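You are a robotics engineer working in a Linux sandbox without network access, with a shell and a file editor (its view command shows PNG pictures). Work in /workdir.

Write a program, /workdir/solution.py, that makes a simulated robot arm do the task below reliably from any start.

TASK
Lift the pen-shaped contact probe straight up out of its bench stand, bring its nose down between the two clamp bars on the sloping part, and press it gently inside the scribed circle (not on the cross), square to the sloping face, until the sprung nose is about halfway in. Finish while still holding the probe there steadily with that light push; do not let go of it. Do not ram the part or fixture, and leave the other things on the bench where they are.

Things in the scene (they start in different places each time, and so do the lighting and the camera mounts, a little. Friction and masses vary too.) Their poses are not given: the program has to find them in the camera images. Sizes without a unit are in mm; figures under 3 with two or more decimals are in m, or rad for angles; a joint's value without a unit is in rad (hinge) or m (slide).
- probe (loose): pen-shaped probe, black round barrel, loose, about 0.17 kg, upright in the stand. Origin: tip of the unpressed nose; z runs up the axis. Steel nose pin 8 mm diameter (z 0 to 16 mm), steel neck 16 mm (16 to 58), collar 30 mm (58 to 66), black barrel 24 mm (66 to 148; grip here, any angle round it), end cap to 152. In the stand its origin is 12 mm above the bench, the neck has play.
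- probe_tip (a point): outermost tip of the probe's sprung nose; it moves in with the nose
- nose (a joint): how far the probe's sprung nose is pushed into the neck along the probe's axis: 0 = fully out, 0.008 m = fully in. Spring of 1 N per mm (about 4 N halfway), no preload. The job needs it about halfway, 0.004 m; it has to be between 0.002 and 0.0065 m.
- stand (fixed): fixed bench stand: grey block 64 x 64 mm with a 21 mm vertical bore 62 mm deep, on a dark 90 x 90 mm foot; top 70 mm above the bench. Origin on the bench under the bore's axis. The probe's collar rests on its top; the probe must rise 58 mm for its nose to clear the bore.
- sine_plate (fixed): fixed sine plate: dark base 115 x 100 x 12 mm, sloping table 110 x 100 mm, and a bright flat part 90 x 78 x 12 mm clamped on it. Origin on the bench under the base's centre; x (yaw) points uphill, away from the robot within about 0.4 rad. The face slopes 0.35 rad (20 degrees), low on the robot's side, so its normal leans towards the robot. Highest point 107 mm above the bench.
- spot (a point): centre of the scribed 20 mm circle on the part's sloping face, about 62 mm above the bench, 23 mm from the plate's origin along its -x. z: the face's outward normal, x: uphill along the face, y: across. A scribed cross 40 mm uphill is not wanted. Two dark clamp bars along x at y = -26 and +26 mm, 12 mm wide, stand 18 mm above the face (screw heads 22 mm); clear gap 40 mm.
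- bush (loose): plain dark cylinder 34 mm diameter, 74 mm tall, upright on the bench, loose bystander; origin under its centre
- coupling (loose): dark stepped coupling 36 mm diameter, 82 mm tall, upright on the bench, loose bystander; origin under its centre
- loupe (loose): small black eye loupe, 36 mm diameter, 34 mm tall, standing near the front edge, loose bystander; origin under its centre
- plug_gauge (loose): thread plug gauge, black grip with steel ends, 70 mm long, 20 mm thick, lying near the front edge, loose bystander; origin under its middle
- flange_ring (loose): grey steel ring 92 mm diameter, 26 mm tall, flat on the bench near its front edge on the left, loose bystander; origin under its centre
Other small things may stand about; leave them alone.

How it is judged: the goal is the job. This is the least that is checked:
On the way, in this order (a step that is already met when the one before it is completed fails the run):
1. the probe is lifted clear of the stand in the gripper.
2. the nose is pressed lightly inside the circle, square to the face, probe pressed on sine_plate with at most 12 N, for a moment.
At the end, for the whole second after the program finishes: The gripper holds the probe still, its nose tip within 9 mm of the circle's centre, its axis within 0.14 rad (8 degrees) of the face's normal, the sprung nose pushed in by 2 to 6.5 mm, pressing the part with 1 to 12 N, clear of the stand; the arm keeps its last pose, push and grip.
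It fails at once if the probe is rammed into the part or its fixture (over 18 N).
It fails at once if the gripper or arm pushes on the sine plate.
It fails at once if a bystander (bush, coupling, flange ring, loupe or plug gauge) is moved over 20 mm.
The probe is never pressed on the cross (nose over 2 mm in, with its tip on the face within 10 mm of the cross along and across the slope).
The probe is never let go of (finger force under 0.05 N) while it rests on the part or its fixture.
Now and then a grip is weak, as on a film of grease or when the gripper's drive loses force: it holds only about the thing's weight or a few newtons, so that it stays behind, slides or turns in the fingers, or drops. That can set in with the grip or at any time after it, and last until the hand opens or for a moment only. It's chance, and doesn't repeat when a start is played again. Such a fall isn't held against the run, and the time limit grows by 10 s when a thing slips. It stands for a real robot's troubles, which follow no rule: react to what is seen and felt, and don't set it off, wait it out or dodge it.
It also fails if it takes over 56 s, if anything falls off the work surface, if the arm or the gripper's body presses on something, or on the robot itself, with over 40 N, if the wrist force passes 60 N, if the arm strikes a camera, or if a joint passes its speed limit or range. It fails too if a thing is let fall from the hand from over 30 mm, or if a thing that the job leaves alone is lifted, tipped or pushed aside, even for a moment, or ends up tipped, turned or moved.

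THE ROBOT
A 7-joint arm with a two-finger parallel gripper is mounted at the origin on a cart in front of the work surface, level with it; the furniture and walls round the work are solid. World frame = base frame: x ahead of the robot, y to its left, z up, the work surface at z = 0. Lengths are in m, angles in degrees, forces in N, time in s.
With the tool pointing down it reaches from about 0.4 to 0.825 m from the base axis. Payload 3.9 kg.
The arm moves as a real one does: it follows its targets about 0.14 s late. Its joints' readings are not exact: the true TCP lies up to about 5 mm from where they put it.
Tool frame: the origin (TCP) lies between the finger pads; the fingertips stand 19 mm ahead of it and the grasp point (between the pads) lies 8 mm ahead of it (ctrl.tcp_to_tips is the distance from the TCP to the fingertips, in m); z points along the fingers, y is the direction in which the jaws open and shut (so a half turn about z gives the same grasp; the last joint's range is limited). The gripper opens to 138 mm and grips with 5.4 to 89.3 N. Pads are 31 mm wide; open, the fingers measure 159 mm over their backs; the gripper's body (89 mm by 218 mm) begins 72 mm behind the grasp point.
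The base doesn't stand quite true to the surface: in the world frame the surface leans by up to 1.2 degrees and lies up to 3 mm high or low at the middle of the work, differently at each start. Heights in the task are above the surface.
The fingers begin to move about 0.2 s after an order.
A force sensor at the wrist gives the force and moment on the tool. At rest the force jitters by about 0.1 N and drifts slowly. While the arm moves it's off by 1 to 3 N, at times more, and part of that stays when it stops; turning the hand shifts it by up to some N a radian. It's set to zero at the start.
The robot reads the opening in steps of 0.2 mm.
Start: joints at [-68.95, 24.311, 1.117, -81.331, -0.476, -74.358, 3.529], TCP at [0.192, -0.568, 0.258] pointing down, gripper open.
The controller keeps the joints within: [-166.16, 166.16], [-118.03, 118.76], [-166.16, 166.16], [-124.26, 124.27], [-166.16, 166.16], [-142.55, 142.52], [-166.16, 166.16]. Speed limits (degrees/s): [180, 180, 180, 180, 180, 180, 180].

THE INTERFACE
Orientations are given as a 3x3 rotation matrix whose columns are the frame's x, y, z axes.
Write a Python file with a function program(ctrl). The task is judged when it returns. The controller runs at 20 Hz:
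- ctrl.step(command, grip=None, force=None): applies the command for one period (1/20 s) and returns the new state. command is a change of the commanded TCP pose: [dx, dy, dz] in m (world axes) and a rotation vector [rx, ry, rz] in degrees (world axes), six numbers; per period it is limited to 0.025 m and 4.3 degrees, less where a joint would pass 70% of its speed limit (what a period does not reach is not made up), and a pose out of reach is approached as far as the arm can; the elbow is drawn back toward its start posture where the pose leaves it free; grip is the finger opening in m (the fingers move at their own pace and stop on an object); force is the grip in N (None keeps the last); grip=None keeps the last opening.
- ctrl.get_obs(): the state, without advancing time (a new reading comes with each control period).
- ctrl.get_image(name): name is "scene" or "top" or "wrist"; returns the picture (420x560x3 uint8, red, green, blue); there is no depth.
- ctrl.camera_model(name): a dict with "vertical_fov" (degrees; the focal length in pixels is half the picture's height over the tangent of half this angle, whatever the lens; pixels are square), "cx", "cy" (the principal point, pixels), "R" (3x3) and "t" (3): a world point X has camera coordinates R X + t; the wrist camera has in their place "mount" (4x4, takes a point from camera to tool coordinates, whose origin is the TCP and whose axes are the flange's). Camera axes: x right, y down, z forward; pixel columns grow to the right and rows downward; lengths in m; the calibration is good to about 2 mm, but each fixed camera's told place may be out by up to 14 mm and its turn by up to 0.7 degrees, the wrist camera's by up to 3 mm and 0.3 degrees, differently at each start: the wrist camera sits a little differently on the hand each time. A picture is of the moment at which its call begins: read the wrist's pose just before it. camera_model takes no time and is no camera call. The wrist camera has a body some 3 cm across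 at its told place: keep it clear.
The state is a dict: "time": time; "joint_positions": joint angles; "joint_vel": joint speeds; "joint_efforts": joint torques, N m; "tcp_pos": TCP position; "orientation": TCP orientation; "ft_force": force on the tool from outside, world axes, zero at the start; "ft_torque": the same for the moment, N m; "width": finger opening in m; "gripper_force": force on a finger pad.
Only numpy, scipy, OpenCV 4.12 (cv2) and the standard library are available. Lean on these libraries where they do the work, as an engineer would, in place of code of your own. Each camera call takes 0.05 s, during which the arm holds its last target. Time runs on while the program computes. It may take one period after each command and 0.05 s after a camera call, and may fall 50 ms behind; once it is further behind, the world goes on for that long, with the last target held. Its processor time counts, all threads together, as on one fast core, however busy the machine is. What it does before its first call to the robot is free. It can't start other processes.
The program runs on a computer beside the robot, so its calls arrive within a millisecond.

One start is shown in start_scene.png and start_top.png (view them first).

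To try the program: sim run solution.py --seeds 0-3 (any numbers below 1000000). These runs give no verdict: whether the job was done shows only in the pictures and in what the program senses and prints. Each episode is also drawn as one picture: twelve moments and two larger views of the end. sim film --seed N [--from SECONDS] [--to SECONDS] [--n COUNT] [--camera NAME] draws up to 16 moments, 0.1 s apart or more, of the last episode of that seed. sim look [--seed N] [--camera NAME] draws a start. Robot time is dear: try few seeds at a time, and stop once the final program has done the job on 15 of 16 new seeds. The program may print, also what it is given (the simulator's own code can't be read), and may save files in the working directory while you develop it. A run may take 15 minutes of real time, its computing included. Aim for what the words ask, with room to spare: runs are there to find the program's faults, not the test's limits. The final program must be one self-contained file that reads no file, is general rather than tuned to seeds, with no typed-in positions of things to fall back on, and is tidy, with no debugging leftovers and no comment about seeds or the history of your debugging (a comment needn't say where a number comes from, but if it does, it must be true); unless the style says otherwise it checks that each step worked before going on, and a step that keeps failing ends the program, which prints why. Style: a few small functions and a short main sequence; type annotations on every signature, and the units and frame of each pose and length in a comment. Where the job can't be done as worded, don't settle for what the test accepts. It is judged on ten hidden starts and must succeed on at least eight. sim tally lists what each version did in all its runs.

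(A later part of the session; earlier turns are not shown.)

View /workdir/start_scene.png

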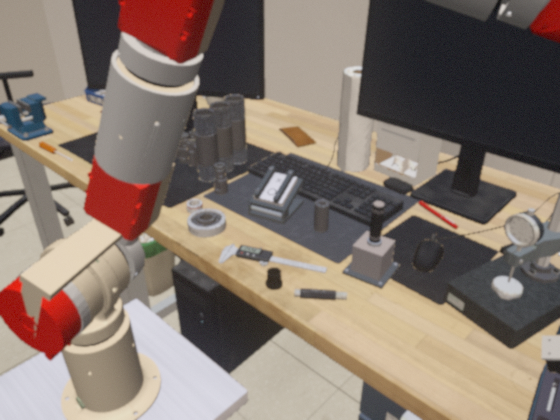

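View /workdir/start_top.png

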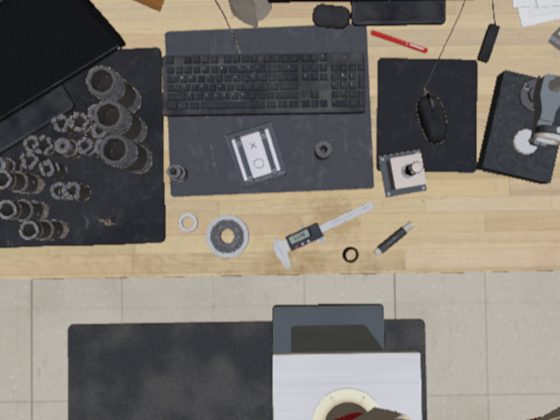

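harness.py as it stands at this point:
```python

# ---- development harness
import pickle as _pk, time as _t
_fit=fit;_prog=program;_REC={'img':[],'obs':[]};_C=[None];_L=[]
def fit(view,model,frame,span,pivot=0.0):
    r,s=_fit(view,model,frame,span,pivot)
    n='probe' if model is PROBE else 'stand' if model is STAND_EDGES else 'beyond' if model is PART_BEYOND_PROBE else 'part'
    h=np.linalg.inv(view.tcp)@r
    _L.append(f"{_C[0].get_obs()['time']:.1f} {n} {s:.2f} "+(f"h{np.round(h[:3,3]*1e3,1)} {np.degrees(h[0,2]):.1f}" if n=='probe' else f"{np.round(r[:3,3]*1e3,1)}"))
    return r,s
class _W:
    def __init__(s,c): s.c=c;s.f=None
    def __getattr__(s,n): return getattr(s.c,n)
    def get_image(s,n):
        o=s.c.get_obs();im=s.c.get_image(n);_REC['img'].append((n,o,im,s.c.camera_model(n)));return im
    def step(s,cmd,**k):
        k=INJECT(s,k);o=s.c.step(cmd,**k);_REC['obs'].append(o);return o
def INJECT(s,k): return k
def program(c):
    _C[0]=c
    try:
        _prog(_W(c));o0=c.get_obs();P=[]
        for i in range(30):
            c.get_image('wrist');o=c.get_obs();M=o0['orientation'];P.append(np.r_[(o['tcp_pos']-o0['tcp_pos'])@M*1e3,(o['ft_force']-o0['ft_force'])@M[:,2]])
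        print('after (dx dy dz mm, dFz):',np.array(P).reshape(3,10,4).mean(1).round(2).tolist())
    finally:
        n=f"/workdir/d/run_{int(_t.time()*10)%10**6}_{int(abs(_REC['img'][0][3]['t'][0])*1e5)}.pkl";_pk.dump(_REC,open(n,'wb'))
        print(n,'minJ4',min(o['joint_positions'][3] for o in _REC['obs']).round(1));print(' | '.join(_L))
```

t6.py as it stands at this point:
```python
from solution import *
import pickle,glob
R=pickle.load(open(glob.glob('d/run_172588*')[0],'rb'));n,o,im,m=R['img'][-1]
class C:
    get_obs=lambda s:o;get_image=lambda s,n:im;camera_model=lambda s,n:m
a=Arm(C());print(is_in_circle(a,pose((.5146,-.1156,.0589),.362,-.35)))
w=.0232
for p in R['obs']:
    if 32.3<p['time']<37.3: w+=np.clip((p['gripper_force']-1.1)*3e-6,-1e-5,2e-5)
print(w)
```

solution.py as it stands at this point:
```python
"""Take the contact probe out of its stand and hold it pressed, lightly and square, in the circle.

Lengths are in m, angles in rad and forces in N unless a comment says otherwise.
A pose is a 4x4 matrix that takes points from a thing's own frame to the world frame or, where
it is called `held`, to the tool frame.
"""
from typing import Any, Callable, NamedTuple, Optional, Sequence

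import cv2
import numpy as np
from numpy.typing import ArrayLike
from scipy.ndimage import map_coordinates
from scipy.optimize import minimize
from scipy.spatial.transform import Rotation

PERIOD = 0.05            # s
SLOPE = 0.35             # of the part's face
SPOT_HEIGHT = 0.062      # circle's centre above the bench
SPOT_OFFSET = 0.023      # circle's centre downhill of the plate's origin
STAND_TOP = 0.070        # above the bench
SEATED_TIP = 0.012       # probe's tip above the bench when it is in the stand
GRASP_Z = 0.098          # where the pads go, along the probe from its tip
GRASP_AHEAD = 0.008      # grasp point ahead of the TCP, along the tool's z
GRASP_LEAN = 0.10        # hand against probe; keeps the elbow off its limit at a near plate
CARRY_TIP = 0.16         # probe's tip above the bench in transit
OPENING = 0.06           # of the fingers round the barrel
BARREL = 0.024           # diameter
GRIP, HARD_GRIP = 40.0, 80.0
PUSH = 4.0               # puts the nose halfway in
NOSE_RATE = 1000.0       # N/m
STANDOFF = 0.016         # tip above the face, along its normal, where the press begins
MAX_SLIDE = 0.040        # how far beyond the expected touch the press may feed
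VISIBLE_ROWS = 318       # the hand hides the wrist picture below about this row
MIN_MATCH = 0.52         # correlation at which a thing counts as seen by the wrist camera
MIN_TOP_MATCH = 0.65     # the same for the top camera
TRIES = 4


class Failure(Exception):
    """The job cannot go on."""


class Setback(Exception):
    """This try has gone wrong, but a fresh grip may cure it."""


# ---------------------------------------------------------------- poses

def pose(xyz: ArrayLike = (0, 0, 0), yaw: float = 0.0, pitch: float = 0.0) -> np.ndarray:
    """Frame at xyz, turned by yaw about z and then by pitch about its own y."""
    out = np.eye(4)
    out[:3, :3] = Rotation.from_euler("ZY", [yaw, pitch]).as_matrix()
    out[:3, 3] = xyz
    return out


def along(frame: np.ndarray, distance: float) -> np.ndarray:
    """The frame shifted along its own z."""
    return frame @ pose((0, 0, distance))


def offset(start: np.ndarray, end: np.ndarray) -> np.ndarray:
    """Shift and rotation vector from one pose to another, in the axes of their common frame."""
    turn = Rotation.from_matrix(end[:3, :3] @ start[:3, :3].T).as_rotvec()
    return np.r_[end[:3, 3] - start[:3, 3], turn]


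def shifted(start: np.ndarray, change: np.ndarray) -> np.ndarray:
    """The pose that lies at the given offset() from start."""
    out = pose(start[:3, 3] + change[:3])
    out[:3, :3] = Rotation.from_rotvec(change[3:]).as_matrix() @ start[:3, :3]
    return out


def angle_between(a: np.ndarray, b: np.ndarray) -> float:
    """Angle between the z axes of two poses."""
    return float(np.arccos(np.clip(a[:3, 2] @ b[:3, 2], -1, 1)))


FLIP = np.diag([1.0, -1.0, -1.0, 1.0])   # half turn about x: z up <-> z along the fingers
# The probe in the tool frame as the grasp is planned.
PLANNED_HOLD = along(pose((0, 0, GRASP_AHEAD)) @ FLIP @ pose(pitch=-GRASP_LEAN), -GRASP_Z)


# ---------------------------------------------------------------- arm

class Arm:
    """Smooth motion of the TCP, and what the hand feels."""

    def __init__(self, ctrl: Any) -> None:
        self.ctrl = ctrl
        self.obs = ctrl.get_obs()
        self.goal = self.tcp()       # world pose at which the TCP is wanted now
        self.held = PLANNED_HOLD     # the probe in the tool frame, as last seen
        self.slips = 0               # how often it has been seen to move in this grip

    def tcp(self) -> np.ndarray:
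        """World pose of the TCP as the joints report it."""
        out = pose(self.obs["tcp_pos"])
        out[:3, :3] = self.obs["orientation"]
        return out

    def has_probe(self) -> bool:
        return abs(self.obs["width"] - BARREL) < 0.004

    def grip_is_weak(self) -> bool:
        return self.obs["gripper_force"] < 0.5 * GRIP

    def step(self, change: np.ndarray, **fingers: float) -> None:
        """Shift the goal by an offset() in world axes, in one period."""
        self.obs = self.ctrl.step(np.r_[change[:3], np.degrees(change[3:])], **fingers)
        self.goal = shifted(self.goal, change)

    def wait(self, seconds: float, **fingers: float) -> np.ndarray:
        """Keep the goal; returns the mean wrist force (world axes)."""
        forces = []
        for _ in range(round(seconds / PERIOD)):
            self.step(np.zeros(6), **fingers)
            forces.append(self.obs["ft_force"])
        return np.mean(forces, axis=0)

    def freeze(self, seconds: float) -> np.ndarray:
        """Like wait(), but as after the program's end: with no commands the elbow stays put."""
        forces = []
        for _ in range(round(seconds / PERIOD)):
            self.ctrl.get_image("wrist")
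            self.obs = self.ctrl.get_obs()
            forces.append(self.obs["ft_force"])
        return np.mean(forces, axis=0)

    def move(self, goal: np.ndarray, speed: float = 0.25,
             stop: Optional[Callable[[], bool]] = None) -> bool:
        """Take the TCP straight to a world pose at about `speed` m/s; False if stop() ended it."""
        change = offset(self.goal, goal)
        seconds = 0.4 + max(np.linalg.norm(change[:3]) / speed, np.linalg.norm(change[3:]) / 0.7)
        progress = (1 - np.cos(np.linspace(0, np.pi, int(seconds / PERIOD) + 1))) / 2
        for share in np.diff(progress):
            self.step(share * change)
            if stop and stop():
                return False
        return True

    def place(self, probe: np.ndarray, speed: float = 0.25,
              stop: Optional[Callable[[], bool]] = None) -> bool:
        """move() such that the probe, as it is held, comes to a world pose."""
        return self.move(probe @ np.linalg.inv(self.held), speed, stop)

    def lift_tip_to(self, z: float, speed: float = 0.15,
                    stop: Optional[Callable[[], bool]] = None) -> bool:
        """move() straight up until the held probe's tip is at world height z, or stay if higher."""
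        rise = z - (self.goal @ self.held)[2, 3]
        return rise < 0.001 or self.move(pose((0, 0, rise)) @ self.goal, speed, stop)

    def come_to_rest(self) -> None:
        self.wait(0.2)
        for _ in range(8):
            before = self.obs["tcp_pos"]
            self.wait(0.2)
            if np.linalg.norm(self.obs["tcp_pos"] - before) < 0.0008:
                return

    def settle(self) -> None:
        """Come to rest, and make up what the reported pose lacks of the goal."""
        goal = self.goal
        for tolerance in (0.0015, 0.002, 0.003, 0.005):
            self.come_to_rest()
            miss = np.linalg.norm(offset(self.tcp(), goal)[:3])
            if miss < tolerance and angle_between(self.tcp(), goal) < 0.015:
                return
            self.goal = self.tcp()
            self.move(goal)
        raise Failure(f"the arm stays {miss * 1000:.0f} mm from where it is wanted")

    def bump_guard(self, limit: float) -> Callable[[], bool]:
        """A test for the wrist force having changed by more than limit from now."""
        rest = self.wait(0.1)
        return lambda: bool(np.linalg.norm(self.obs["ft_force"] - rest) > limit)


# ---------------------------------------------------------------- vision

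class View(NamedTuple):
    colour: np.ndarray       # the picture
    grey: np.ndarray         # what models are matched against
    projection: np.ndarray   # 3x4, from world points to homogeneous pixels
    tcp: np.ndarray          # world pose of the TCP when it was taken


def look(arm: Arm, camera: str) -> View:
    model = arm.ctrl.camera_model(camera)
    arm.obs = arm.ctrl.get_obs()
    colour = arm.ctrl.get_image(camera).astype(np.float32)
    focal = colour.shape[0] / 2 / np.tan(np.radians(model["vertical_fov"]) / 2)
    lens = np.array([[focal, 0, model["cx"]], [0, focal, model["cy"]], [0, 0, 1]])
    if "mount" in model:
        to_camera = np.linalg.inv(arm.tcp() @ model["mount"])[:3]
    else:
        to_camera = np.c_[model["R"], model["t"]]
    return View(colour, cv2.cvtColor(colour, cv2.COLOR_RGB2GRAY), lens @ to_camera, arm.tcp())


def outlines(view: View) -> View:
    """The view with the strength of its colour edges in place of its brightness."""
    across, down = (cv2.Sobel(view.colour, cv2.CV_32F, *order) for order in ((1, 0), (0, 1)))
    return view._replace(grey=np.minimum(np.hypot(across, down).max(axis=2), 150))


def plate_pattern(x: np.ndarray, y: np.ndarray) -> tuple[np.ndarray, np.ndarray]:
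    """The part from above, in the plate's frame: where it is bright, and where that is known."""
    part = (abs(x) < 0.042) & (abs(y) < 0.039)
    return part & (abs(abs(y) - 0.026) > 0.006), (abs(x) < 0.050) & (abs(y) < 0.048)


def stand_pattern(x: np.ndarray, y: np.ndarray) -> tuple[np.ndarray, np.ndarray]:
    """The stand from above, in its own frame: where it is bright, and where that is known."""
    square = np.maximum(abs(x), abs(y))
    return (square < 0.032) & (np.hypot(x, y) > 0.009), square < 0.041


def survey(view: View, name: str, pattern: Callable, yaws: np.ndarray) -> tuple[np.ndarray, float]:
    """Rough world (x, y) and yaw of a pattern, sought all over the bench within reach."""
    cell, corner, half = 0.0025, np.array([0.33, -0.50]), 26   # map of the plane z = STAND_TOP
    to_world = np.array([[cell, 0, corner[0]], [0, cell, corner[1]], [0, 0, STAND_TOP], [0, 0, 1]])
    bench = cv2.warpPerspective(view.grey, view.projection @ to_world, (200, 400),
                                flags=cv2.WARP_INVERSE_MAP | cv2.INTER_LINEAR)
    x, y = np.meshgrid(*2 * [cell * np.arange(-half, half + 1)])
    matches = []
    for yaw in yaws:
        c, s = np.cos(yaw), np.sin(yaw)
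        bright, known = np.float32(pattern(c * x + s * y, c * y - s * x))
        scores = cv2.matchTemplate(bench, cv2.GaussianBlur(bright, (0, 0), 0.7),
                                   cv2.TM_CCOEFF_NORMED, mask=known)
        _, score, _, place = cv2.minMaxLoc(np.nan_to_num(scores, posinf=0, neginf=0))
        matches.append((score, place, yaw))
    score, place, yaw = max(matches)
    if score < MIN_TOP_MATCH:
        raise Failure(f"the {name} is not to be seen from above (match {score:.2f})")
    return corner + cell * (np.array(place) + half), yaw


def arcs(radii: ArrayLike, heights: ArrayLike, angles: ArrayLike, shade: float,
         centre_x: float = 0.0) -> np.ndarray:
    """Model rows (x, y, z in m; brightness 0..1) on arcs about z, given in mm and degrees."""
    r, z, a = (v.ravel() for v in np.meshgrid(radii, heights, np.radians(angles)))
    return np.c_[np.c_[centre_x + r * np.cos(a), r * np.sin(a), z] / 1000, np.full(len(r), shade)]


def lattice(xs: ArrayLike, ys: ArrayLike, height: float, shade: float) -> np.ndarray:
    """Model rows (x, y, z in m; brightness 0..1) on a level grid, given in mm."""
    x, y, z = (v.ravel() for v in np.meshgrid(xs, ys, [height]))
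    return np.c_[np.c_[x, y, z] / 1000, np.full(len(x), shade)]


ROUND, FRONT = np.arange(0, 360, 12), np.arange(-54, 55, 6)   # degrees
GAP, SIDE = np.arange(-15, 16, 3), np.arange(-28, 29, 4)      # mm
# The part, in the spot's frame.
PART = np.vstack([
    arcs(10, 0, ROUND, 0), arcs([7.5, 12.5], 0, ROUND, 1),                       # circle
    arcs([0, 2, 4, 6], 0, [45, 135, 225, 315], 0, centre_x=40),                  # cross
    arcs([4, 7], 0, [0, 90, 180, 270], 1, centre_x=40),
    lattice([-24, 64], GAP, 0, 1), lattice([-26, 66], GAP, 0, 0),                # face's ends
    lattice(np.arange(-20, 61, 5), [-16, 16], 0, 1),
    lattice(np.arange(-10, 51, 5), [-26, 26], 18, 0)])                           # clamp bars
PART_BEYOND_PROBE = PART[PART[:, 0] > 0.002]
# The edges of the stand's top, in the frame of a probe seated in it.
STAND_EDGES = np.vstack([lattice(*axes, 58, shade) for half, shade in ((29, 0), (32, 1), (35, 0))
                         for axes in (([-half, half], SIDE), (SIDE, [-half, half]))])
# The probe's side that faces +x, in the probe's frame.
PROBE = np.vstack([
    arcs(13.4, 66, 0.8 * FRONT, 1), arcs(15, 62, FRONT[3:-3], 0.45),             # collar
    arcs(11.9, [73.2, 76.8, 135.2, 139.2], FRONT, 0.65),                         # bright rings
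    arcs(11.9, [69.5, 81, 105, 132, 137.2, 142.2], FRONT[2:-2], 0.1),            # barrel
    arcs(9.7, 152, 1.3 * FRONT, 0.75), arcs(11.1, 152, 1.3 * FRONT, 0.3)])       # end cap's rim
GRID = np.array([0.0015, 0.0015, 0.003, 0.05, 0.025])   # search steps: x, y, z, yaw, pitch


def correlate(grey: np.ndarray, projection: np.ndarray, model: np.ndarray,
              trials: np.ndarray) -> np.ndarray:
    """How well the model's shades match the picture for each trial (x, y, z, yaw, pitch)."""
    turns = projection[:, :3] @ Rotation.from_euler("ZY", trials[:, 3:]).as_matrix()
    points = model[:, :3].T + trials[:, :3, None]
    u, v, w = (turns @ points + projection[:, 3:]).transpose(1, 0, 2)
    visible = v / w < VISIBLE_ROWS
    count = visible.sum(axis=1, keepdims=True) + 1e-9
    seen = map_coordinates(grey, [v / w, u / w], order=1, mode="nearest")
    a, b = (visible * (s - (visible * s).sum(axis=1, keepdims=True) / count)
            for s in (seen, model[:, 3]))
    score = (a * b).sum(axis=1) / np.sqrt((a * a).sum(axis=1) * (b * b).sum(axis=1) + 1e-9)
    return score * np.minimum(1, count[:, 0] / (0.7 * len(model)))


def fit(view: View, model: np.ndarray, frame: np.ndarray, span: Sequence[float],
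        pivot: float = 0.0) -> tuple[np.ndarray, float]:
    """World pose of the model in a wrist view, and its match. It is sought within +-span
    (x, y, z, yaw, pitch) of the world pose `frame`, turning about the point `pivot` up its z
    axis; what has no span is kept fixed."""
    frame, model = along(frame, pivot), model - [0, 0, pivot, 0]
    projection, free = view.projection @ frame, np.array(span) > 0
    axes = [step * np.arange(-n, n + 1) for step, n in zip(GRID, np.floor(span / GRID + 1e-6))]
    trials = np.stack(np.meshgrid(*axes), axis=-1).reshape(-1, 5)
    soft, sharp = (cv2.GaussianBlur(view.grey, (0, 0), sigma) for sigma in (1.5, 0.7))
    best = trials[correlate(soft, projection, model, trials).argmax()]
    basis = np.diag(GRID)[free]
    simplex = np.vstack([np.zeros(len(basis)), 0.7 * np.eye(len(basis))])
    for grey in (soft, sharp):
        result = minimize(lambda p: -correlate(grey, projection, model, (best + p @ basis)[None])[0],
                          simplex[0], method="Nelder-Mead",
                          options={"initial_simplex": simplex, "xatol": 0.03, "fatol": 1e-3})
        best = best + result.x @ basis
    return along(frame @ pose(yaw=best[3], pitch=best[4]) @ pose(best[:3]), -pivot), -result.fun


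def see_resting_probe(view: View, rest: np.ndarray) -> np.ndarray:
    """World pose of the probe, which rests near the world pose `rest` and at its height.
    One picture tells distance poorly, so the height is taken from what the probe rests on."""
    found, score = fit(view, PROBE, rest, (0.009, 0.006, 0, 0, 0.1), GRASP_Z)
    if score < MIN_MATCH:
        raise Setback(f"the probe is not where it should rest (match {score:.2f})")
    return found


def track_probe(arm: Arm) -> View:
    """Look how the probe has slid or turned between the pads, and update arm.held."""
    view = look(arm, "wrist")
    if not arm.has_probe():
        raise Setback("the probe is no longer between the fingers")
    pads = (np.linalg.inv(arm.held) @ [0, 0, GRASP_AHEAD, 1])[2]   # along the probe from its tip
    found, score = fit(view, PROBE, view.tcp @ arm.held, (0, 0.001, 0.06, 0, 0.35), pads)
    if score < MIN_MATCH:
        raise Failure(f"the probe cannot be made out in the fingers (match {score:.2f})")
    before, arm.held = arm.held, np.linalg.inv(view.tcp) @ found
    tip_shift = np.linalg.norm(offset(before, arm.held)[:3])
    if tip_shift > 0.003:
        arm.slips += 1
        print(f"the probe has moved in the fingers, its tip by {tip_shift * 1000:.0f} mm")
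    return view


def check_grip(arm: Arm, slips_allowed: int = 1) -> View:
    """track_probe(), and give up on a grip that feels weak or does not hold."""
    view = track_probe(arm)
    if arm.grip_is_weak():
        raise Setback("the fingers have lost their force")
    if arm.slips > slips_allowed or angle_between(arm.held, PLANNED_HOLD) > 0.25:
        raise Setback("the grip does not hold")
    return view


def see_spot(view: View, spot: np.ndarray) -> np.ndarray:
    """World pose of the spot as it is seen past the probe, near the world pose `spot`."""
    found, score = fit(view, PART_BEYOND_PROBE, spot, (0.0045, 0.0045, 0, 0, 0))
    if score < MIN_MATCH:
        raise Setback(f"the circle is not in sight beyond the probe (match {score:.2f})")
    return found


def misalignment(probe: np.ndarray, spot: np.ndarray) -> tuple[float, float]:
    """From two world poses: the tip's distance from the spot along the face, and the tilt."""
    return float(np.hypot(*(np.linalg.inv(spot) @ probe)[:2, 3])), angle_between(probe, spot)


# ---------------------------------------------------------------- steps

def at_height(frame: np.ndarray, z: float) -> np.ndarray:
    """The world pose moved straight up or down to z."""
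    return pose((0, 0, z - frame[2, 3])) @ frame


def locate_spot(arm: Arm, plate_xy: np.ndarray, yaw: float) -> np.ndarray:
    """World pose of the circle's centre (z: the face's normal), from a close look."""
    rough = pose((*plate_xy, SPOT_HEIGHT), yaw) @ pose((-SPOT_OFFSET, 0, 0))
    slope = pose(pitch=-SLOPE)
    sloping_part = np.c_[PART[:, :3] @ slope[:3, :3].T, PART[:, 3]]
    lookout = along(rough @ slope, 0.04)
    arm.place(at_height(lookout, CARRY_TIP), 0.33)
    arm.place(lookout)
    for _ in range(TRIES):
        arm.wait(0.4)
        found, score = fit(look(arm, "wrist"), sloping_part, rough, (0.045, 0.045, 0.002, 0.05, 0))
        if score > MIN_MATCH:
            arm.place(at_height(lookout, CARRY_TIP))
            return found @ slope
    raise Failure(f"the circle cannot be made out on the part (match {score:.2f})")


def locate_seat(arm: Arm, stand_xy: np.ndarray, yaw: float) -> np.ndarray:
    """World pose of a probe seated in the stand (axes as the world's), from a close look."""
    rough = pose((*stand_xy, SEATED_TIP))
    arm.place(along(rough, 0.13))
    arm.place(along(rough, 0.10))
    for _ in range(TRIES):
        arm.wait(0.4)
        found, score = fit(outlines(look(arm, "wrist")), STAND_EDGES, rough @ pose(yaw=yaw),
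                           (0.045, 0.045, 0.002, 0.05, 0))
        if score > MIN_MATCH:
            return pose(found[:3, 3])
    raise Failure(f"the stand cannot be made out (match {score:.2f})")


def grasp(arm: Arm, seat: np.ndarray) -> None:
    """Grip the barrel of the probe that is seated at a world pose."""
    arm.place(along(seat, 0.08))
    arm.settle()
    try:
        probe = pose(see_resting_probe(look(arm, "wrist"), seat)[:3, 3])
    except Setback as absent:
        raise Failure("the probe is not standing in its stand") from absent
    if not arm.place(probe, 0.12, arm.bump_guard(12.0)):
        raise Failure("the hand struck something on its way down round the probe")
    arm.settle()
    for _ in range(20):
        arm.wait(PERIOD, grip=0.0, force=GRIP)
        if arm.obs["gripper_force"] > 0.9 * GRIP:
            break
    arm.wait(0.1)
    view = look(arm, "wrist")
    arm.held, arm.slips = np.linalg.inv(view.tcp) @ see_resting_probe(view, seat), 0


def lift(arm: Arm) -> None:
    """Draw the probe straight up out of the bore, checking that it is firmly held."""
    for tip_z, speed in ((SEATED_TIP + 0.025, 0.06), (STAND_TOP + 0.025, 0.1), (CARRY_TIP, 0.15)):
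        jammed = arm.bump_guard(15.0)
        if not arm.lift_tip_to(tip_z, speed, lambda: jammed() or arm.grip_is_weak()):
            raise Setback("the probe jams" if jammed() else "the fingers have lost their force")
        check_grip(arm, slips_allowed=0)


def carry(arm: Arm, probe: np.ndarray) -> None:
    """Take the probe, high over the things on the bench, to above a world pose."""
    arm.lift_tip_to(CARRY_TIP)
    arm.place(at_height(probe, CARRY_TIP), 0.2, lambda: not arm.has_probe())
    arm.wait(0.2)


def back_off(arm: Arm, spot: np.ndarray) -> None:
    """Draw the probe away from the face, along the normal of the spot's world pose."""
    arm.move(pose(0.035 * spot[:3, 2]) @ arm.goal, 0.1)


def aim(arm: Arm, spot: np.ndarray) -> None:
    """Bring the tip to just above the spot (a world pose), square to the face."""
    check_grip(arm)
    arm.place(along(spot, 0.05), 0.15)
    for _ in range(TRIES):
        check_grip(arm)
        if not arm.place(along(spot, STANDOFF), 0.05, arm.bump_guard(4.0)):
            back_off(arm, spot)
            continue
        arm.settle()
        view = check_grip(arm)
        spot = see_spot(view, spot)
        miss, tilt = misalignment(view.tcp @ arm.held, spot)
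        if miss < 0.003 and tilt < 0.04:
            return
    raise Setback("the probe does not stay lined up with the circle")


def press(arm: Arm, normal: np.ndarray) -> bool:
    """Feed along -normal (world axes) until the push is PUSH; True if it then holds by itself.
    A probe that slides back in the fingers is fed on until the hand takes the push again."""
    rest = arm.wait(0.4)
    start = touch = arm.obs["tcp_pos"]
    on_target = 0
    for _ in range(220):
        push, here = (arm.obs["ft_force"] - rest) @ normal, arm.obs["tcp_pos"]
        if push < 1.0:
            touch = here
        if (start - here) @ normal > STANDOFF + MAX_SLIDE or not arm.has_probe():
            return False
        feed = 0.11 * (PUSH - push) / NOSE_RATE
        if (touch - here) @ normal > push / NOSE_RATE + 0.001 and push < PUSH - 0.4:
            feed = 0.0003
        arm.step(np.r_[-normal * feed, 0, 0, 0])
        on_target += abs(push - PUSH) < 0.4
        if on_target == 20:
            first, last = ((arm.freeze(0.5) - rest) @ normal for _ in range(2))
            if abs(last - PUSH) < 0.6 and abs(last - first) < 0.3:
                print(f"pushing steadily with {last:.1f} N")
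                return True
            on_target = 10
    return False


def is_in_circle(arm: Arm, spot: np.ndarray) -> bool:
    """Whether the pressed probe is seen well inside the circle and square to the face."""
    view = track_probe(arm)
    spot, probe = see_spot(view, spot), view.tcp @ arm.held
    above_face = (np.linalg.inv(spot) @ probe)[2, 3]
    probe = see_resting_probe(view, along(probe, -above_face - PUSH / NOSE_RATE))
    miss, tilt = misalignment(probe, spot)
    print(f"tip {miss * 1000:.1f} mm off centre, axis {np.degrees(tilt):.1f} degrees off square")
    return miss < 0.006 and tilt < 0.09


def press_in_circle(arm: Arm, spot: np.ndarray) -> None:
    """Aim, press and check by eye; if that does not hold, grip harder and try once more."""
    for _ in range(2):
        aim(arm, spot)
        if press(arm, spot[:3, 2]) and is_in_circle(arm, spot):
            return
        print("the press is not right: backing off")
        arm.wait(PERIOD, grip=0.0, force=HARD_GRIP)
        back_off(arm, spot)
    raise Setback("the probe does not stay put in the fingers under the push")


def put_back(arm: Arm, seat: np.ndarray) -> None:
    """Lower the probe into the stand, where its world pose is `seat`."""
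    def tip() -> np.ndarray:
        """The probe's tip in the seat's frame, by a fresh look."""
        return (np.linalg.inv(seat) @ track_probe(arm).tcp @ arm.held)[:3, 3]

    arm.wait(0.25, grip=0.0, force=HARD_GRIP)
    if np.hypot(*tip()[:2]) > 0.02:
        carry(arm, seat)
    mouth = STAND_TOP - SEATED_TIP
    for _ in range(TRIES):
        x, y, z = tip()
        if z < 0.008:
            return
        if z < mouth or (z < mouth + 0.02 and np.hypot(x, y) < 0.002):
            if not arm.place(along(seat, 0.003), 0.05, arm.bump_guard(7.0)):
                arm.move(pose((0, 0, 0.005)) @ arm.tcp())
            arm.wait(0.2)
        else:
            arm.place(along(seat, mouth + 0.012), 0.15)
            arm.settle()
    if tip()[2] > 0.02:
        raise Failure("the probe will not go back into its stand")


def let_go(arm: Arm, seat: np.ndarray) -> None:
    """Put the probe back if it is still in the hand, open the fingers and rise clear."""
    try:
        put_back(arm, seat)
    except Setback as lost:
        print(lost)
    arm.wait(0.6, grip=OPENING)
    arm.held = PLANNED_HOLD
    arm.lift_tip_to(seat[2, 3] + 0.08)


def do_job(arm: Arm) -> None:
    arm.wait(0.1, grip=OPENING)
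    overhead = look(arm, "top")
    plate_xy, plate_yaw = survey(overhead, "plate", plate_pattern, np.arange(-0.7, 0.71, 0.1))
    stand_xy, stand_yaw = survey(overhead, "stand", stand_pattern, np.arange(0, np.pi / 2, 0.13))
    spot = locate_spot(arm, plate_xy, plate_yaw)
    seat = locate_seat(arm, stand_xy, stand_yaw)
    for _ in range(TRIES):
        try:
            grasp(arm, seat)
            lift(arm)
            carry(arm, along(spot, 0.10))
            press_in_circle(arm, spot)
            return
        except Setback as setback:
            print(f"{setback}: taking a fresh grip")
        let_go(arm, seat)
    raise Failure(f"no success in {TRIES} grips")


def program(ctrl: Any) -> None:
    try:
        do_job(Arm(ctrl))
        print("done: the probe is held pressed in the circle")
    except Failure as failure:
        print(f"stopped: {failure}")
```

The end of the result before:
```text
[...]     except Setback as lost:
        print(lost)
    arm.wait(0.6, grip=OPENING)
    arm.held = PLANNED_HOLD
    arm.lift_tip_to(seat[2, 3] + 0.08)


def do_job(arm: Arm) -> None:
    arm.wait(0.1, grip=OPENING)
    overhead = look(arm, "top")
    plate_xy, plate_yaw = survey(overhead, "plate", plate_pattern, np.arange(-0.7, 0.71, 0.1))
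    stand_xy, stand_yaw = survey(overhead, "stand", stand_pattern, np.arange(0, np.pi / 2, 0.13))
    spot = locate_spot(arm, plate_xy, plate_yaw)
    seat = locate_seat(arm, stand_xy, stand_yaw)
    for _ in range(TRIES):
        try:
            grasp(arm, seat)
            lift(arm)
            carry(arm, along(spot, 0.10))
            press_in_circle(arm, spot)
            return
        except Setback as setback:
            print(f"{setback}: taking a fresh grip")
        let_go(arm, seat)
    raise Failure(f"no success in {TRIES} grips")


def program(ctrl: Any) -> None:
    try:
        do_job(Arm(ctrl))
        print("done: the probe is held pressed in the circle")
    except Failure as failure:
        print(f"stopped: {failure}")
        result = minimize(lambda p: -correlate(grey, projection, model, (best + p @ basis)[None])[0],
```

```bash
cd /workdir; python3 - <<'E'
s=open('solution.py').read()
def sub(a,b):
    global s
    assert s.count(a)==1,a
    s=s.replace(a,b)
sub("""        result = minimize(lambda p: -correlate(grey, projection, model, (best + p @ basis)[None])[0],
""","""        result = minimize(lambda p: -correlate(grey, projection, model, best + p[None] @ basis)[0],
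""")
sub('"the probe is not standing in its stand"','"the probe is not in its stand, the only place it can be taken from"')
sub("""    def come_to_rest(self) -> None:
""","""    def come_to_rest(self) -> None:
        \"\"\"Let the arm catch up and stop swaying, for under two seconds.\"\"\"
""")
sub("""def look(arm: Arm, camera: str) -> View:
""","""def look(arm: Arm, camera: str) -> View:
    \"\"\"A picture from the named camera, with its geometry at that moment.\"\"\"
""")
sub("""def do_job(arm: Arm) -> None:
""","""def do_job(arm: Arm) -> None:
    \"\"\"Find the spot and the stand, then pick and press, with a fresh grip after a setback.\"\"\"
""")
open('solution.py','w').write(s)
E
sim run solution.py --seeds 100-107
```

```text
seed 100: ran (26.2 s, 0.35 s of it while the program computed)
  peaks (forces smoothed over 0.04 s; joint_speed as a share of its limit): {'wrist_N': 5.52, 'joint_speed': 0.35}
  printed:
    pushing steadily with 4.1 N
    tip 1.1 mm off centre, axis 1.3 degrees off square
    done: the probe is held pressed in the circle
seed 101: ran (25.31 s, 0.56 s of it while the program computed)
  peaks (forces smoothed over 0.04 s; joint_speed as a share of its limit): {'wrist_N': 3.5, 'joint_speed': 0.21}
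  printed:
    pushing steadily with 4.1 N
    tip 1.0 mm off centre, axis 1.0 degrees off square
    done: the probe is held pressed in the circle
seed 102: ran (32.32 s, 0.37 s of it while the program computed)
  peaks (forces smoothed over 0.04 s; joint_speed as a share of its limit): {'wrist_N': 4.23, 'joint_speed': 0.29}
  printed:
    the fingers have lost their force: taking a fresh grip
    pushing steadily with 4.3 N
    tip 0.5 mm off centre, axis 1.1 degrees off square
    done: the probe is held pressed in the circle
seed 103: ran (27.52 s, 0.52 s of it while the program computed)
  peaks (forces smoothed over 0.04 s; joint_speed as a share of its limit): {'wrist_N': 5.58, 'joint_speed': 0.3}
  printed:
    pushing steadily with 4.2 N
    tip 1.6 mm off centre, axis 1.0 degrees off square
    done: the probe is held pressed in the circle
seed 104: ran (30.78 s, 0.48 s of it while the program computed)
  peaks (forces smoothed over 0.04 s; joint_speed as a share of its limit): {'wrist_N': 5.25, 'joint_speed': 0.37}
  printed:
    the fingers have lost their force: taking a fresh grip
    pushing steadily with 4.2 N
    tip 1.6 mm off centre, axis 1.0 degrees off square
    done: the probe is held pressed in the circle
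seed 105: ran (28.26 s, 0.36 s of it while the program computed)
  peaks (forces smoothed over 0.04 s; joint_speed as a share of its limit): {'wrist_N': 4.18, 'joint_speed': 0.25}
  printed:
    pushing steadily with 4.0 N
    tip 1.1 mm off centre, axis 0.9 degrees off square
    done: the probe is held pressed in the circle
seed 106: ran (32.77 s, 0.33 s of it while the program computed)
  peaks (forces smoothed over 0.04 s; joint_speed as a share of its limit): {'wrist_N': 4.42, 'joint_speed': 0.17}
  printed:
    pushing steadily with 4.3 N
    tip 15.2 mm off centre, axis 4.9 degrees off square
    the press is not right: backing off
    pushing steadily with 4.1 N
    tip 1.2 mm off centre, axis 0.9 degrees off square
    done: the probe is held pressed in the circle
seed 107: ran (24.83 s, 0.43 s of it while the program computed)
  peaks (forces smoothed over 0.04 s; joint_speed as a share of its limit): {'wrist_N': 4.65, 'joint_speed': 0.24}
  printed:
    pushing steadily with 4.0 N
    tip 1.3 mm off centre, axis 1.0 degrees off square
    done: the probe is held pressed in the circle
seed 100 drawn, picture: /workdir/pics/film_38_100.png
seed 101 drawn, picture: /workdir/pics/film_38_101.png
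seed 102 drawn, picture: /workdir/pics/film_38_102.png
seed 103 drawn, picture: /workdir/pics/film_38_103.png
seed 104 drawn, picture: /workdir/pics/film_38_104.png
seed 105 drawn, picture: /workdir/pics/film_38_105.png
seed 106 drawn, picture: /workdir/pics/film_38_106.png
seed 107 drawn, picture: /workdir/pics/film_38_107.png
8 run
```

```bash
cd /workdir; cat solution.py harness.py > dev.py; sim run dev.py --seeds 106; sim film --seed 106 --from 19 --to 26 --n 6 --camera wrist
```

View /workdir/pics/film_38_106.png

```text
seed 106: ran (26.82 s, 0.47 s of it while the program computed)
  peaks (forces smoothed over 0.04 s; joint_speed as a share of its limit): {'wrist_N': 4.4, 'joint_speed': 0.17}
  printed:
    pushing steadily with 4.3 N
    tip 1.1 mm off centre, axis 0.9 degrees off square
    done: the probe is held pressed in the circle
    after (dx dy dz mm, dFz): [[-0.0, 0.0, 0.0, 0.03], [-0.0, 0.0, 0.0, 0.0], [-0.0, 0.0, 0.0, 0.01]]
    /workdir/d/run_180612_6800.pkl minJ4 -113.0
    3.6 part 0.88 [ 555.9 -132.    56.7] | 6.8 stand 0.85 [583.  157.9  15.4] | 9.9 probe 0.80 h[ 17.1   0.9 185.4] -6.2 | 12.0 probe 0.92 h[ 10.2   0.9 105.2] -6.5 | 12.9 probe 0.92 h[ 10.2   0.9 105.2] -6.5 | 14.0 probe 0.93 h[ 10.2   0.8 105.2] -6.5 | 15.0 probe 0.92 h[ 10.3   0.9 105.3] -6.5 | 17.1 probe 0.89 h[ 10.2   0.9 105.1] -6.5 | 17.9 probe 0.90 h[ 10.2   0.9 105.1] -6.5 | 19.5 probe 0.91 h[ 10.1   0.8 105.1] -6.5 | 19.5 beyond 0.91 [ 555.9 -132.3   56.7] | 24.0 probe 0.91 h[ 10.2   0.8 105.1] -6.5 | 24.0 beyond 0.93 [ 556.  -132.3   56.8] | 24.0 probe 0.91 h[  9.8   1.1 109.6] -7.4
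seed 106 drawn, picture: /workdir/pics/film_39_106.png
1 run
picture: /workdir/pics/part_0_106.png
```

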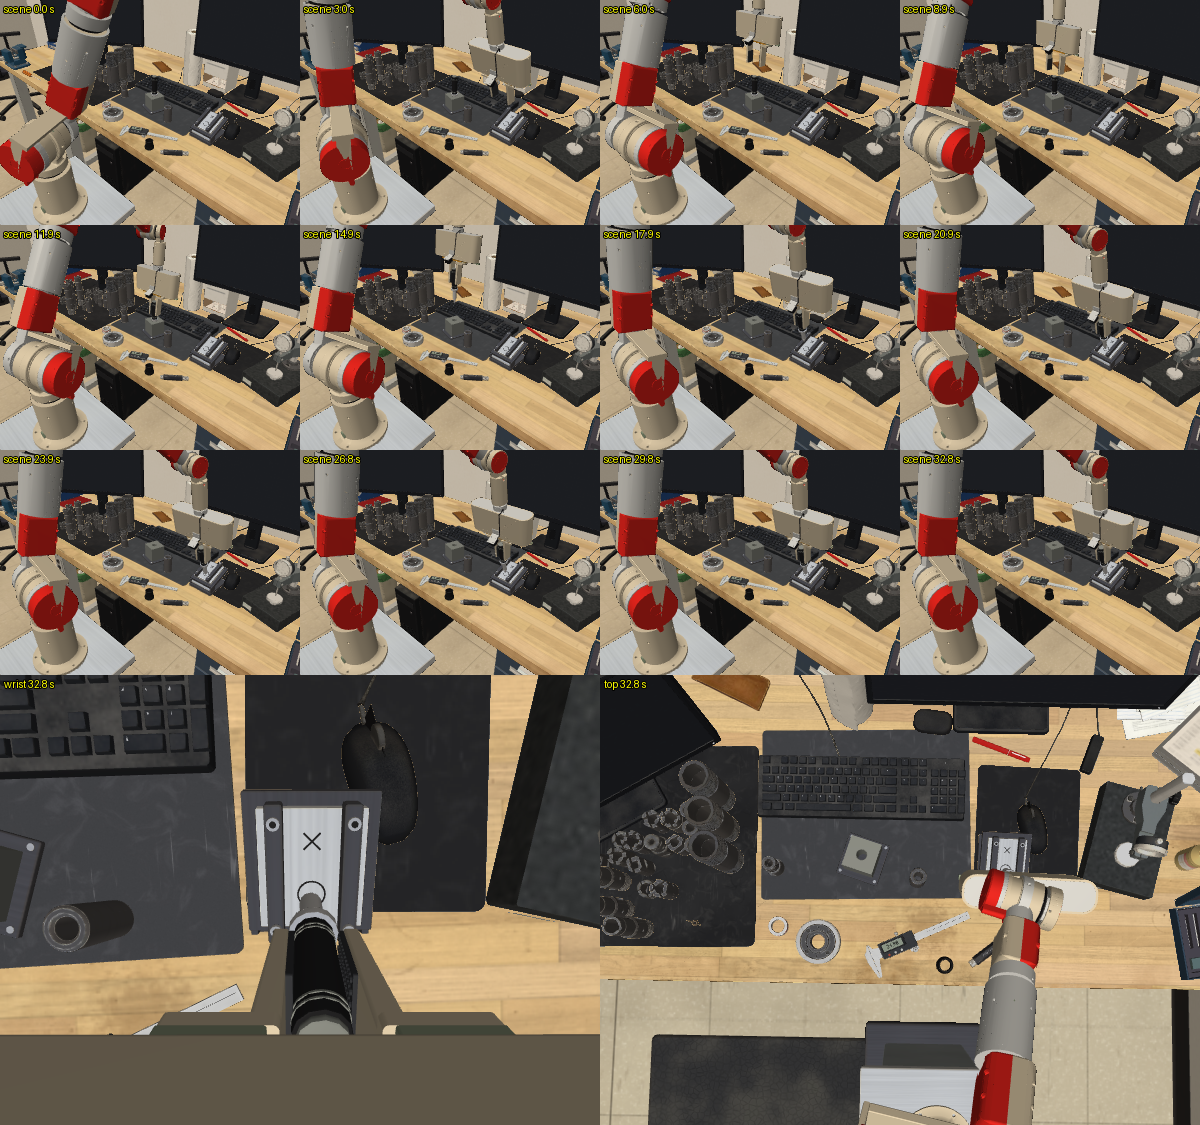

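```bash
cd /workdir; cat > t7.py <<'E'
import solution as S
from solution import *
import pickle,glob,time
rng=np.random.default_rng(0)
def view(rec):
    n,o,im,m=rec
    class C:
        get_obs=lambda s:o;get_image=lambda s,n:im;camera_model=lambda s,n:m
    return look(Arm(C()),'wrist')
bad=[0,0,0];n=[0,0,0];T=[0,0,0]
for f in sorted(glob.glob('d/run_1[678]*')):
    I=pickle.load(open(f,'rb'))['img']
    if len(I)<8: continue
    for kind,rec,h in ((0,I[3],along(PLANNED_HOLD,-.08)),(1,I[4],PLANNED_HOLD),(1,I[-1],PLANNED_HOLD),(2,I[-1],PLANNED_HOLD)):
        if kind and not 0.022<rec[1]['width']<.025: continue
        v=view(rec);R=[]
        for k in range(10):
            fr=along(along(v.tcp@h,.098)@pose(rng.uniform(-1,1,3)*([.003,.002,.005] if kind<2 else [.0015,.001,.02]),0,rng.uniform(-.03,.03)),-.098)
            t=time.process_time();r,s=fit(v,PROBE,fr,(0.009,0.006,0,0,0.1) if kind<2 else (0,.001,.06,0,.35),GRASP_Z);T[kind]+=time.process_time()-t;R.append(np.r_[(np.linalg.inv(v.tcp)@r)[:3,3]*1e3,s])
        R=np.array(R);b=abs(R[:,0]-np.median(R[:,0]))>5;bad[kind]+=b.sum();n[kind]+=10
        if b.any(): print(f,kind,R[b].round(2).tolist(),np.median(R,0).round(2))
print(bad,n,np.array(T)/n)
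E
python3 t7.py
```

```text
d/run_163156_12195.pkl 1 [[21.37, 0.69, 100.42, 0.78]] [ 10.35   1.41 106.28   0.9 ]
d/run_163156_12195.pkl 1 [[20.99, 0.71, 100.56, 0.75]] [ 10.91   1.18 102.61   0.89]
d/run_163156_12195.pkl 2 [[21.13, 0.84, 101.88, 0.75], [20.86, 0.64, 99.3, 0.75], [21.86, 0.96, 106.09, 0.75]] [ 10.34   1.5  107.64   0.89]
d/run_163182_10584.pkl 2 [[20.05, 0.05, 99.32, 0.78]] [ 10.98   0.33 102.32   0.96]
d/run_163455_12451.pkl 2 [[15.11, 0.49, 100.95, 0.73], [15.16, 0.43, 100.68, 0.73]] [  3.77   0.52 101.53   0.89]
d/run_164783_12451.pkl 0 [[24.25, 3.34, 189.05, 0.65]] [ 13.16   3.19 183.88   0.84]
d/run_164783_12451.pkl 2 [[21.39, 0.61, 99.33, 0.8], [21.37, 0.64, 99.53, 0.8]] [ 10.34   1.   105.58   0.95]
d/run_166686_11682.pkl 1 [[21.52, 0.81, 100.17, 0.84]] [ 10.44   1.11 104.55   0.9 ]
d/run_166686_11682.pkl 2 [[21.86, 0.98, 104.15, 0.78], [27.49, 0.51, 96.9, 0.71], [21.3, 0.83, 99.59, 0.78]] [ 10.08   1.31 108.31   0.89]
d/run_166753_12187.pkl 1 [[22.08, 0.09, 99.77, 0.77]] [  9.53   0.3  106.86   0.91]
d/run_166753_12187.pkl 2 [[22.66, 0.23, 100.8, 0.72]] [ 10.04   0.53 108.85   0.89]
d/run_166754_12451.pkl 2 [[21.2, 0.61, 101.04, 0.8], [20.63, 0.38, 96.13, 0.8], [20.9, 0.51, 98.87, 0.8]] [ 10.09   0.8  102.81   0.95]
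d/run_167678_10383.pkl 1 [[21.09, -0.55, 100.43, 0.85]] [ 10.28  -0.68 104.05   0.93]
d/run_167678_10383.pkl 2 [[21.62, -0.79, 96.2, 0.8]] [ 11.19  -0.53 107.12   0.94]
d/run_172588_12101.pkl 1 [[20.07, -2.13, 99.64, 0.67], [20.58, -2.11, 105.64, 0.67], [20.36, -2.11, 103.55, 0.67], [20.08, -2.19, 100.13, 0.67]] [ 11.19  -1.62 104.59   0.69]
d/run_172588_12101.pkl 2 [[23.11, -2.25, 102.86, 0.67], [-10.1, -1.76, 104.55, 0.86], [-12.77, -1.21, 117.29, 0.88], [-12.93, -1.18, 118.12, 0.88], [-13.22, -1.13, 119.49, 0.88], [23.37, -2.15, 104.27, 0.67]] [ 10.68  -1.43 108.63   0.7 ]
d/run_177385_8173.pkl 2 [[22.12, 0.67, 102.26, 0.68], [22.34, 0.76, 103.69, 0.68]] [  8.37   1.62 108.43   0.87]
d/run_180612_6800.pkl 1 [[-2.9, 0.7, 103.87, 0.81]] [  9.94   0.97 106.67   0.91]
d/run_180612_6800.pkl 2 [[24.63, 0.06, 100.21, 0.68]] [ 10.24   0.75 102.89   0.9 ]
[np.int64(1), np.int64(10), np.int64(25)] [180, 350, 170] [0.05726122 0.05603443 0.06316877]
```

```bash
cd /workdir; python3 - <<'E'
s=open('solution.py').read()
def rep(a,b,new):
    global s
    i=s.index(a);j=s.index(b,i);s=s[:i]+new+s[j:]
def sub(a,b):
    global s
    assert s.count(a)==1,a
    s=s.replace(a,b)
rep("GRID = ","\n\n\ndef correlate","""# Search steps in x, y, z, yaw and pitch; the probe's thin rings need finer ones.
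GRID = np.array([0.0015, 0.0015, 0.003, 0.05, 0.025])
PROBE_GRID = np.array([0.00075, 0.0015, 0.0015, 0.05, 0.0125])""")
rep("def fit(","def see_resting",'''def fit(view: View, model: np.ndarray, frame: np.ndarray, span: Sequence[float],
        grid: np.ndarray = GRID, pivot: float = 0.0) -> tuple[np.ndarray, float]:
    """World pose of the model in a wrist view, and its match. It is sought within +-span
    (x, y, z, yaw, pitch) of the world pose `frame`, turning about the point `pivot` up its z
    axis; what has no span is kept fixed. The best few peaks on the grid are each refined."""
    frame, model = along(frame, pivot), model - [0, 0, pivot, 0]
    projection, basis = view.projection @ frame, np.diag(grid)[np.array(span) > 0]
    simplex = np.vstack([np.zeros(len(basis)), 0.7 * np.eye(len(basis))])
    soft, sharp = (cv2.GaussianBlur(view.grey, (0, 0), sigma) for sigma in (1.5, 0.7))

    def refine(trial: np.ndarray) -> tuple[np.ndarray, float]:
        for grey in (soft, sharp):
            result = minimize(
                lambda p: -correlate(grey, projection, model, trial + p[None] @ basis)[0],
                simplex[0], method="Nelder-Mead",
                options={"initial_simplex": simplex, "xatol": 0.05, "fatol": 1e-3})
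            trial = trial + result.x @ basis
        return trial, -result.fun

    axes = [step * np.arange(-n, n + 1) for step, n in zip(grid, np.floor(span / grid + 1e-6))]
    trials = np.stack(np.meshgrid(*axes), axis=-1)
    scores = correlate(soft, projection, model, trials.reshape(-1, 5)).reshape(trials.shape[:-1])
    peaks = (scores == maximum_filter(scores, 5)) & (scores > scores.max() - 0.15)
    starts = trials[peaks][np.argsort(-scores[peaks])[:4]]
    best, score = max(map(refine, starts), key=lambda refined: refined[1])
    return along(frame @ pose(yaw=best[3], pitch=best[4]) @ pose(best[:3]), -pivot), score


''')
sub("import map_coordinates","import map_coordinates, maximum_filter")
sub("0.1), GRASP_Z)","0.1), PROBE_GRID, GRASP_Z)")
sub("0.35), pads)","0.35), PROBE_GRID, pads)")
open('solution.py','w').write(s)
h=open('harness.py').read().replace("span,pivot=0.0","span,*a").replace("span,pivot)","span,*a)");open('harness.py','w').write(h)
E
sed -i 's/,GRASP_Z);T/,PROBE_GRID,GRASP_Z);T/' t7.py; python3 t7.py; python3 t6.py;  awk 'length>100' solution.py
```

```text
d/run_172588_12101.pkl 2 [[10.68, -1.43, 108.79, 0.7], [10.75, -1.43, 107.66, 0.7], [10.68, -1.43, 108.98, 0.7], [10.66, -1.42, 109.38, 0.7]] [ -8.34  -1.43 108.89   0.83]
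[np.int64(0), np.int64(0), np.int64(4)] [180, 350, 170] [0.19524744 0.20752197 0.28613785]
the probe has moved in the fingers, its tip by 21 mm
tip 22.2 mm off centre, axis 10.6 degrees off square
False
0.023888871683522578
    found, score = fit(view, PROBE, view.tcp @ arm.held, (0, 0.001, 0.06, 0, 0.35), PROBE_GRID, pads)
        raise Failure("the probe is not in its stand, the only place it can be taken from") from absent
```

```bash
cd /workdir; python3 - <<'E'
s=open('solution.py').read()
def sub(a,b):
    global s
    assert s.count(a)==1,a
    s=s.replace(a,b)
sub("maximum_filter(scores, 5)","maximum_filter(scores, 9)")
sub("[:4]]\n","[:5]]\n")
sub("""    found, score = fit(view, PROBE, view.tcp @ arm.held, (0, 0.001, 0.06, 0, 0.35), PROBE_GRID, pads)""","""    found, score = fit(view, PROBE, view.tcp @ arm.held, (0, 0.001, 0.06, 0, 0.35),
                       PROBE_GRID, pads)""")
sub('"the probe is not in its stand, the only place it can be taken from"','"the probe is not in its stand and cannot be picked up"')
open('solution.py','w').write(s)
E
python3 t7.py
```

```text
d/run_164783_12451.pkl 0 [[24.25, 3.33, 189.05, 0.65]] [ 13.13   3.2  183.88   0.84]
d/run_172588_12101.pkl 2 [[10.68, -1.43, 108.79, 0.7], [10.75, -1.43, 107.66, 0.7], [10.66, -1.42, 109.38, 0.7]] [ -8.96  -1.43 108.23   0.85]
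[np.int64(1), np.int64(0), np.int64(3)] [180, 350, 170] [0.18405953 0.19044001 0.2717154 ]
```

```bash
cd /workdir; python3 - <<'E'
s=open('solution.py').read()
def rep(a,b,new):
    global s
    i=s.index(a);j=s.index(b,i);s=s[:i]+new+s[j:]
rep("    soft, sharp =","    axes = [",'''    grey = cv2.GaussianBlur(view.grey, (0, 0), 0.8)

    def refine(trial: np.ndarray) -> tuple[np.ndarray, float]:
        result = minimize(lambda p: -correlate(grey, projection, model, trial + p[None] @ basis)[0],
                          simplex[0], method="Nelder-Mead",
                          options={"initial_simplex": simplex, "xatol": 0.03, "fatol": 1e-3})
        return trial + result.x @ basis, -result.fun

''')
s=s.replace("correlate(soft,","correlate(grey,").replace("maximum_filter(scores, 9)","maximum_filter(scores, 5)").replace("scores.max() - 0.15","scores.max() - 0.2")
open('solution.py','w').write(s)
E
python3 t7.py
cat > t8.py <<'E'
exec(open('t7.py').read().split('bad=')[0])
slope=pose(pitch=-SLOPE);SP=np.c_[PART[:,:3]@slope[:3,:3].T,PART[:,3]]
for f in sorted(glob.glob('d/run_1[678]*'))[4:]:
    I=pickle.load(open(f,'rb'))['img']
    if len(I)<8: continue
    class C:
        get_obs=lambda s:I[0][1];get_image=lambda s,n:I[0][2];camera_model=lambda s,n:I[0][3]
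    o=look(Arm(C()),'top');p,py=survey(o,'p',plate_pattern,np.arange(-.7,.71,.1));s,sy=survey(o,'s',stand_pattern,np.arange(0,np.pi/2,.13))
    out=[]
    for v,M,fr in((view(I[1]),SP,pose((*p,.062),py)@pose((-.023,0,0))),(outlines(view(I[2])),STAND_EDGES,pose((*s,.012),sy))):
        R=[]
        for k in range(5):
            r,sc=fit(v,M,fr@pose(rng.uniform(-1,1,3)*[.004,.004,.007],rng.uniform(-.04,.04)),(.045,.045,.002,.05,0));R.append(np.r_[(r[:3,3]-fr[:3,3])*1e3,np.arctan2(r[1,0],r[0,0]),sc])
        out+=[np.mean(R,0).round(2),np.ptp(R,axis=0).round(2)]
    print(*out)
E
python3 t8.py
```

```text
d/run_164783_12451.pkl 0 [[24.24, 3.27, 189.05, 0.64]] [ 13.11   3.16 183.88   0.82]
d/run_172588_12101.pkl 2 [[10.7, -1.43, 108.8, 0.7], [10.78, -1.45, 107.69, 0.69], [10.71, -1.44, 109.4, 0.7]] [ -8.99  -1.44 108.25   0.83]
[np.int64(1), np.int64(0), np.int64(3)] [180, 350, 170] [0.18126007 0.1959343  0.26402581]
[ -7.28 -11.28  -3.27  -0.33   0.91] [0.01 0.02 0.12 0.   0.  ] [-15.95  -7.5   -3.92   1.13   0.81] [0.06 0.03 0.14 0.   0.  ]
[ 7.49 -8.   -8.73 -0.18  0.87] [0.01 0.01 0.06 0.   0.  ] [ 1.79 -4.26  4.45  1.13  0.76] [0.02 0.02 0.05 0.   0.  ]
[ 6.66 -2.99  0.75 -0.09  0.88] [0.01 0.02 0.1  0.   0.  ] [-1.45 -1.63  6.52  1.39  0.81] [0.11 0.08 0.39 0.   0.  ]
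[ 15.86 -12.86  -3.59  -0.33   0.87] [0.03 0.04 0.15 0.   0.  ] [  8.88 -12.87   2.96   1.27   0.77] [0.02 0.01 0.09 0.   0.  ]
[ -7.21 -11.3   -3.8   -0.33   0.89] [0.01 0.01 0.06 0.   0.  ] [-15.72  -7.42  -2.59   1.12   0.75] [0.12 0.05 0.77 0.   0.  ]
[ 2.85  6.34 -3.51  0.23  0.86] [0.02 0.03 0.22 0.   0.  ] [-3.67  5.5   1.06  1.45  0.65] [0.09 0.08 0.25 0.   0.  ]
[-2.38 -3.15 -3.47 -0.22  0.89] [0.01 0.02 0.15 0.   0.  ] [-0.96 -3.31  6.65  0.33  0.8 ] [0.35 0.06 0.84 0.   0.  ]
[ 2.85  6.35 -3.5   0.23  0.86] [0.02 0.02 0.08 0.   0.  ] [-3.68  5.54  1.03  1.45  0.65] [0.05 0.03 0.12 0.   0.  ]
[  9.07 -18.83  -3.27   0.36   0.91] [0.02 0.02 0.23 0.   0.  ] [  8.69 -18.82   2.07   1.5    0.76] [0.05 0.02 0.15 0.   0.  ]
[ 1.49  7.8  -6.87  0.07  0.9 ] [0.01 0.01 0.1  0.   0.  ] [-1.62  6.84  1.43  1.23  0.8 ] [0.08 0.02 0.21 0.   0.  ]
[-9.31 -6.13  1.09 -0.38  0.89] [0.01 0.01 0.08 0.   0.  ] [-11.07  -4.21   1.97   0.23   0.73] [0.39 0.15 1.19 0.   0.  ]
[  9.08 -18.84  -3.29   0.36   0.91] [0.01 0.02 0.04 0.   0.  ] [  8.69 -18.82   2.07   1.5    0.76] [0.05 0.04 0.18 0.   0.  ]
[ 6.66 -2.98  0.76 -0.1   0.88] [0.01 0.01 0.11 0.   0.  ] [-1.5  -1.65  6.33  1.39  0.81] [0.05 0.01 0.14 0.   0.  ]
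[ 3.78  3.18 -5.58 -0.03  0.87] [0.04 0.01 0.25 0.   0.  ] [0.52 5.41 3.42 1.27 0.84] [0.03 0.02 0.06 0.   0.  ]
```

```bash
cd /workdir; cat > t9.py <<'E'
exec(open('t7.py').read().split('bad=')[0])
np.set_printoptions(precision=3,suppress=True,linewidth=200)
I=pickle.load(open(glob.glob('d/run_172588*')[0],'rb'))['img'];v=view(I[-1]);g=cv2.GaussianBlur(v.grey,(0,0),.8)
for dx,dy in((0,0),(0,.001),(0,.002),(0,-.001),(.0015,0),(-.0015,0)):
    fr=along(v.tcp@PLANNED_HOLD,.098)@pose((dx,dy,0))
    tr=np.stack(np.meshgrid([0],[0],np.arange(-.06,.06,.0015),[0],np.arange(-.35,.35,.0125)),-1)
    sc=correlate(g,v.projection@fr,PROBE-[0,0,.098,0],tr.reshape(-1,5)).reshape(tr.shape[:-1]);pk=sc==maximum_filter(sc,5);o=np.argsort(-sc[pk])[:7]
    print(dx,dy,np.c_[tr[pk][o][:,[2,4]],sc[pk][o]].round(3).tolist())
E
python3 t9.py
```

```text
0 0 [[-0.001, -0.012, 0.554], [-0.004, 0.213, 0.544], [0.002, -0.137, 0.534], [-0.009, -0.15, 0.52], [-0.012, 0.113, 0.492], [-0.004, -0.325, 0.489], [-0.016, 0.275, 0.483]]
0 0.001 [[-0.003, 0.213, 0.785], [-0.001, -0.012, 0.676], [0.003, -0.15, 0.601], [0.002, -0.1, 0.593], [-0.01, 0.125, 0.588], [-0.018, 0.288, 0.548], [-0.009, -0.15, 0.532]]
0 0.002 [[-0.003, 0.213, 0.812], [-0.001, -0.012, 0.676], [0.003, -0.15, 0.657], [-0.01, 0.125, 0.575], [-0.004, -0.262, 0.541], [-0.007, -0.162, 0.531], [0.008, -0.3, 0.53]]
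0 -0.001 [[0.002, -0.187, 0.481], [-0.003, -0.037, 0.479], [0.002, -0.15, 0.477], [-0.004, -0.337, 0.473], [-0.009, -0.162, 0.463], [-0.007, -0.225, 0.445], [-0.015, -0.337, 0.415]]
0.0015 0 [[0.0, -0.012, 0.536], [0.005, -0.15, 0.531], [-0.006, -0.15, 0.511], [0.0, 0.225, 0.497], [-0.003, -0.325, 0.48], [-0.007, 0.125, 0.459], [-0.012, -0.312, 0.45]]
-0.0015 0 [[-0.007, 0.2, 0.604], [-0.004, -0.025, 0.584], [0.0, -0.175, 0.54], [-0.015, 0.113, 0.526], [-0.01, -0.162, 0.524], [-0.024, 0.275, 0.51], [-0.006, -0.337, 0.499]]
```

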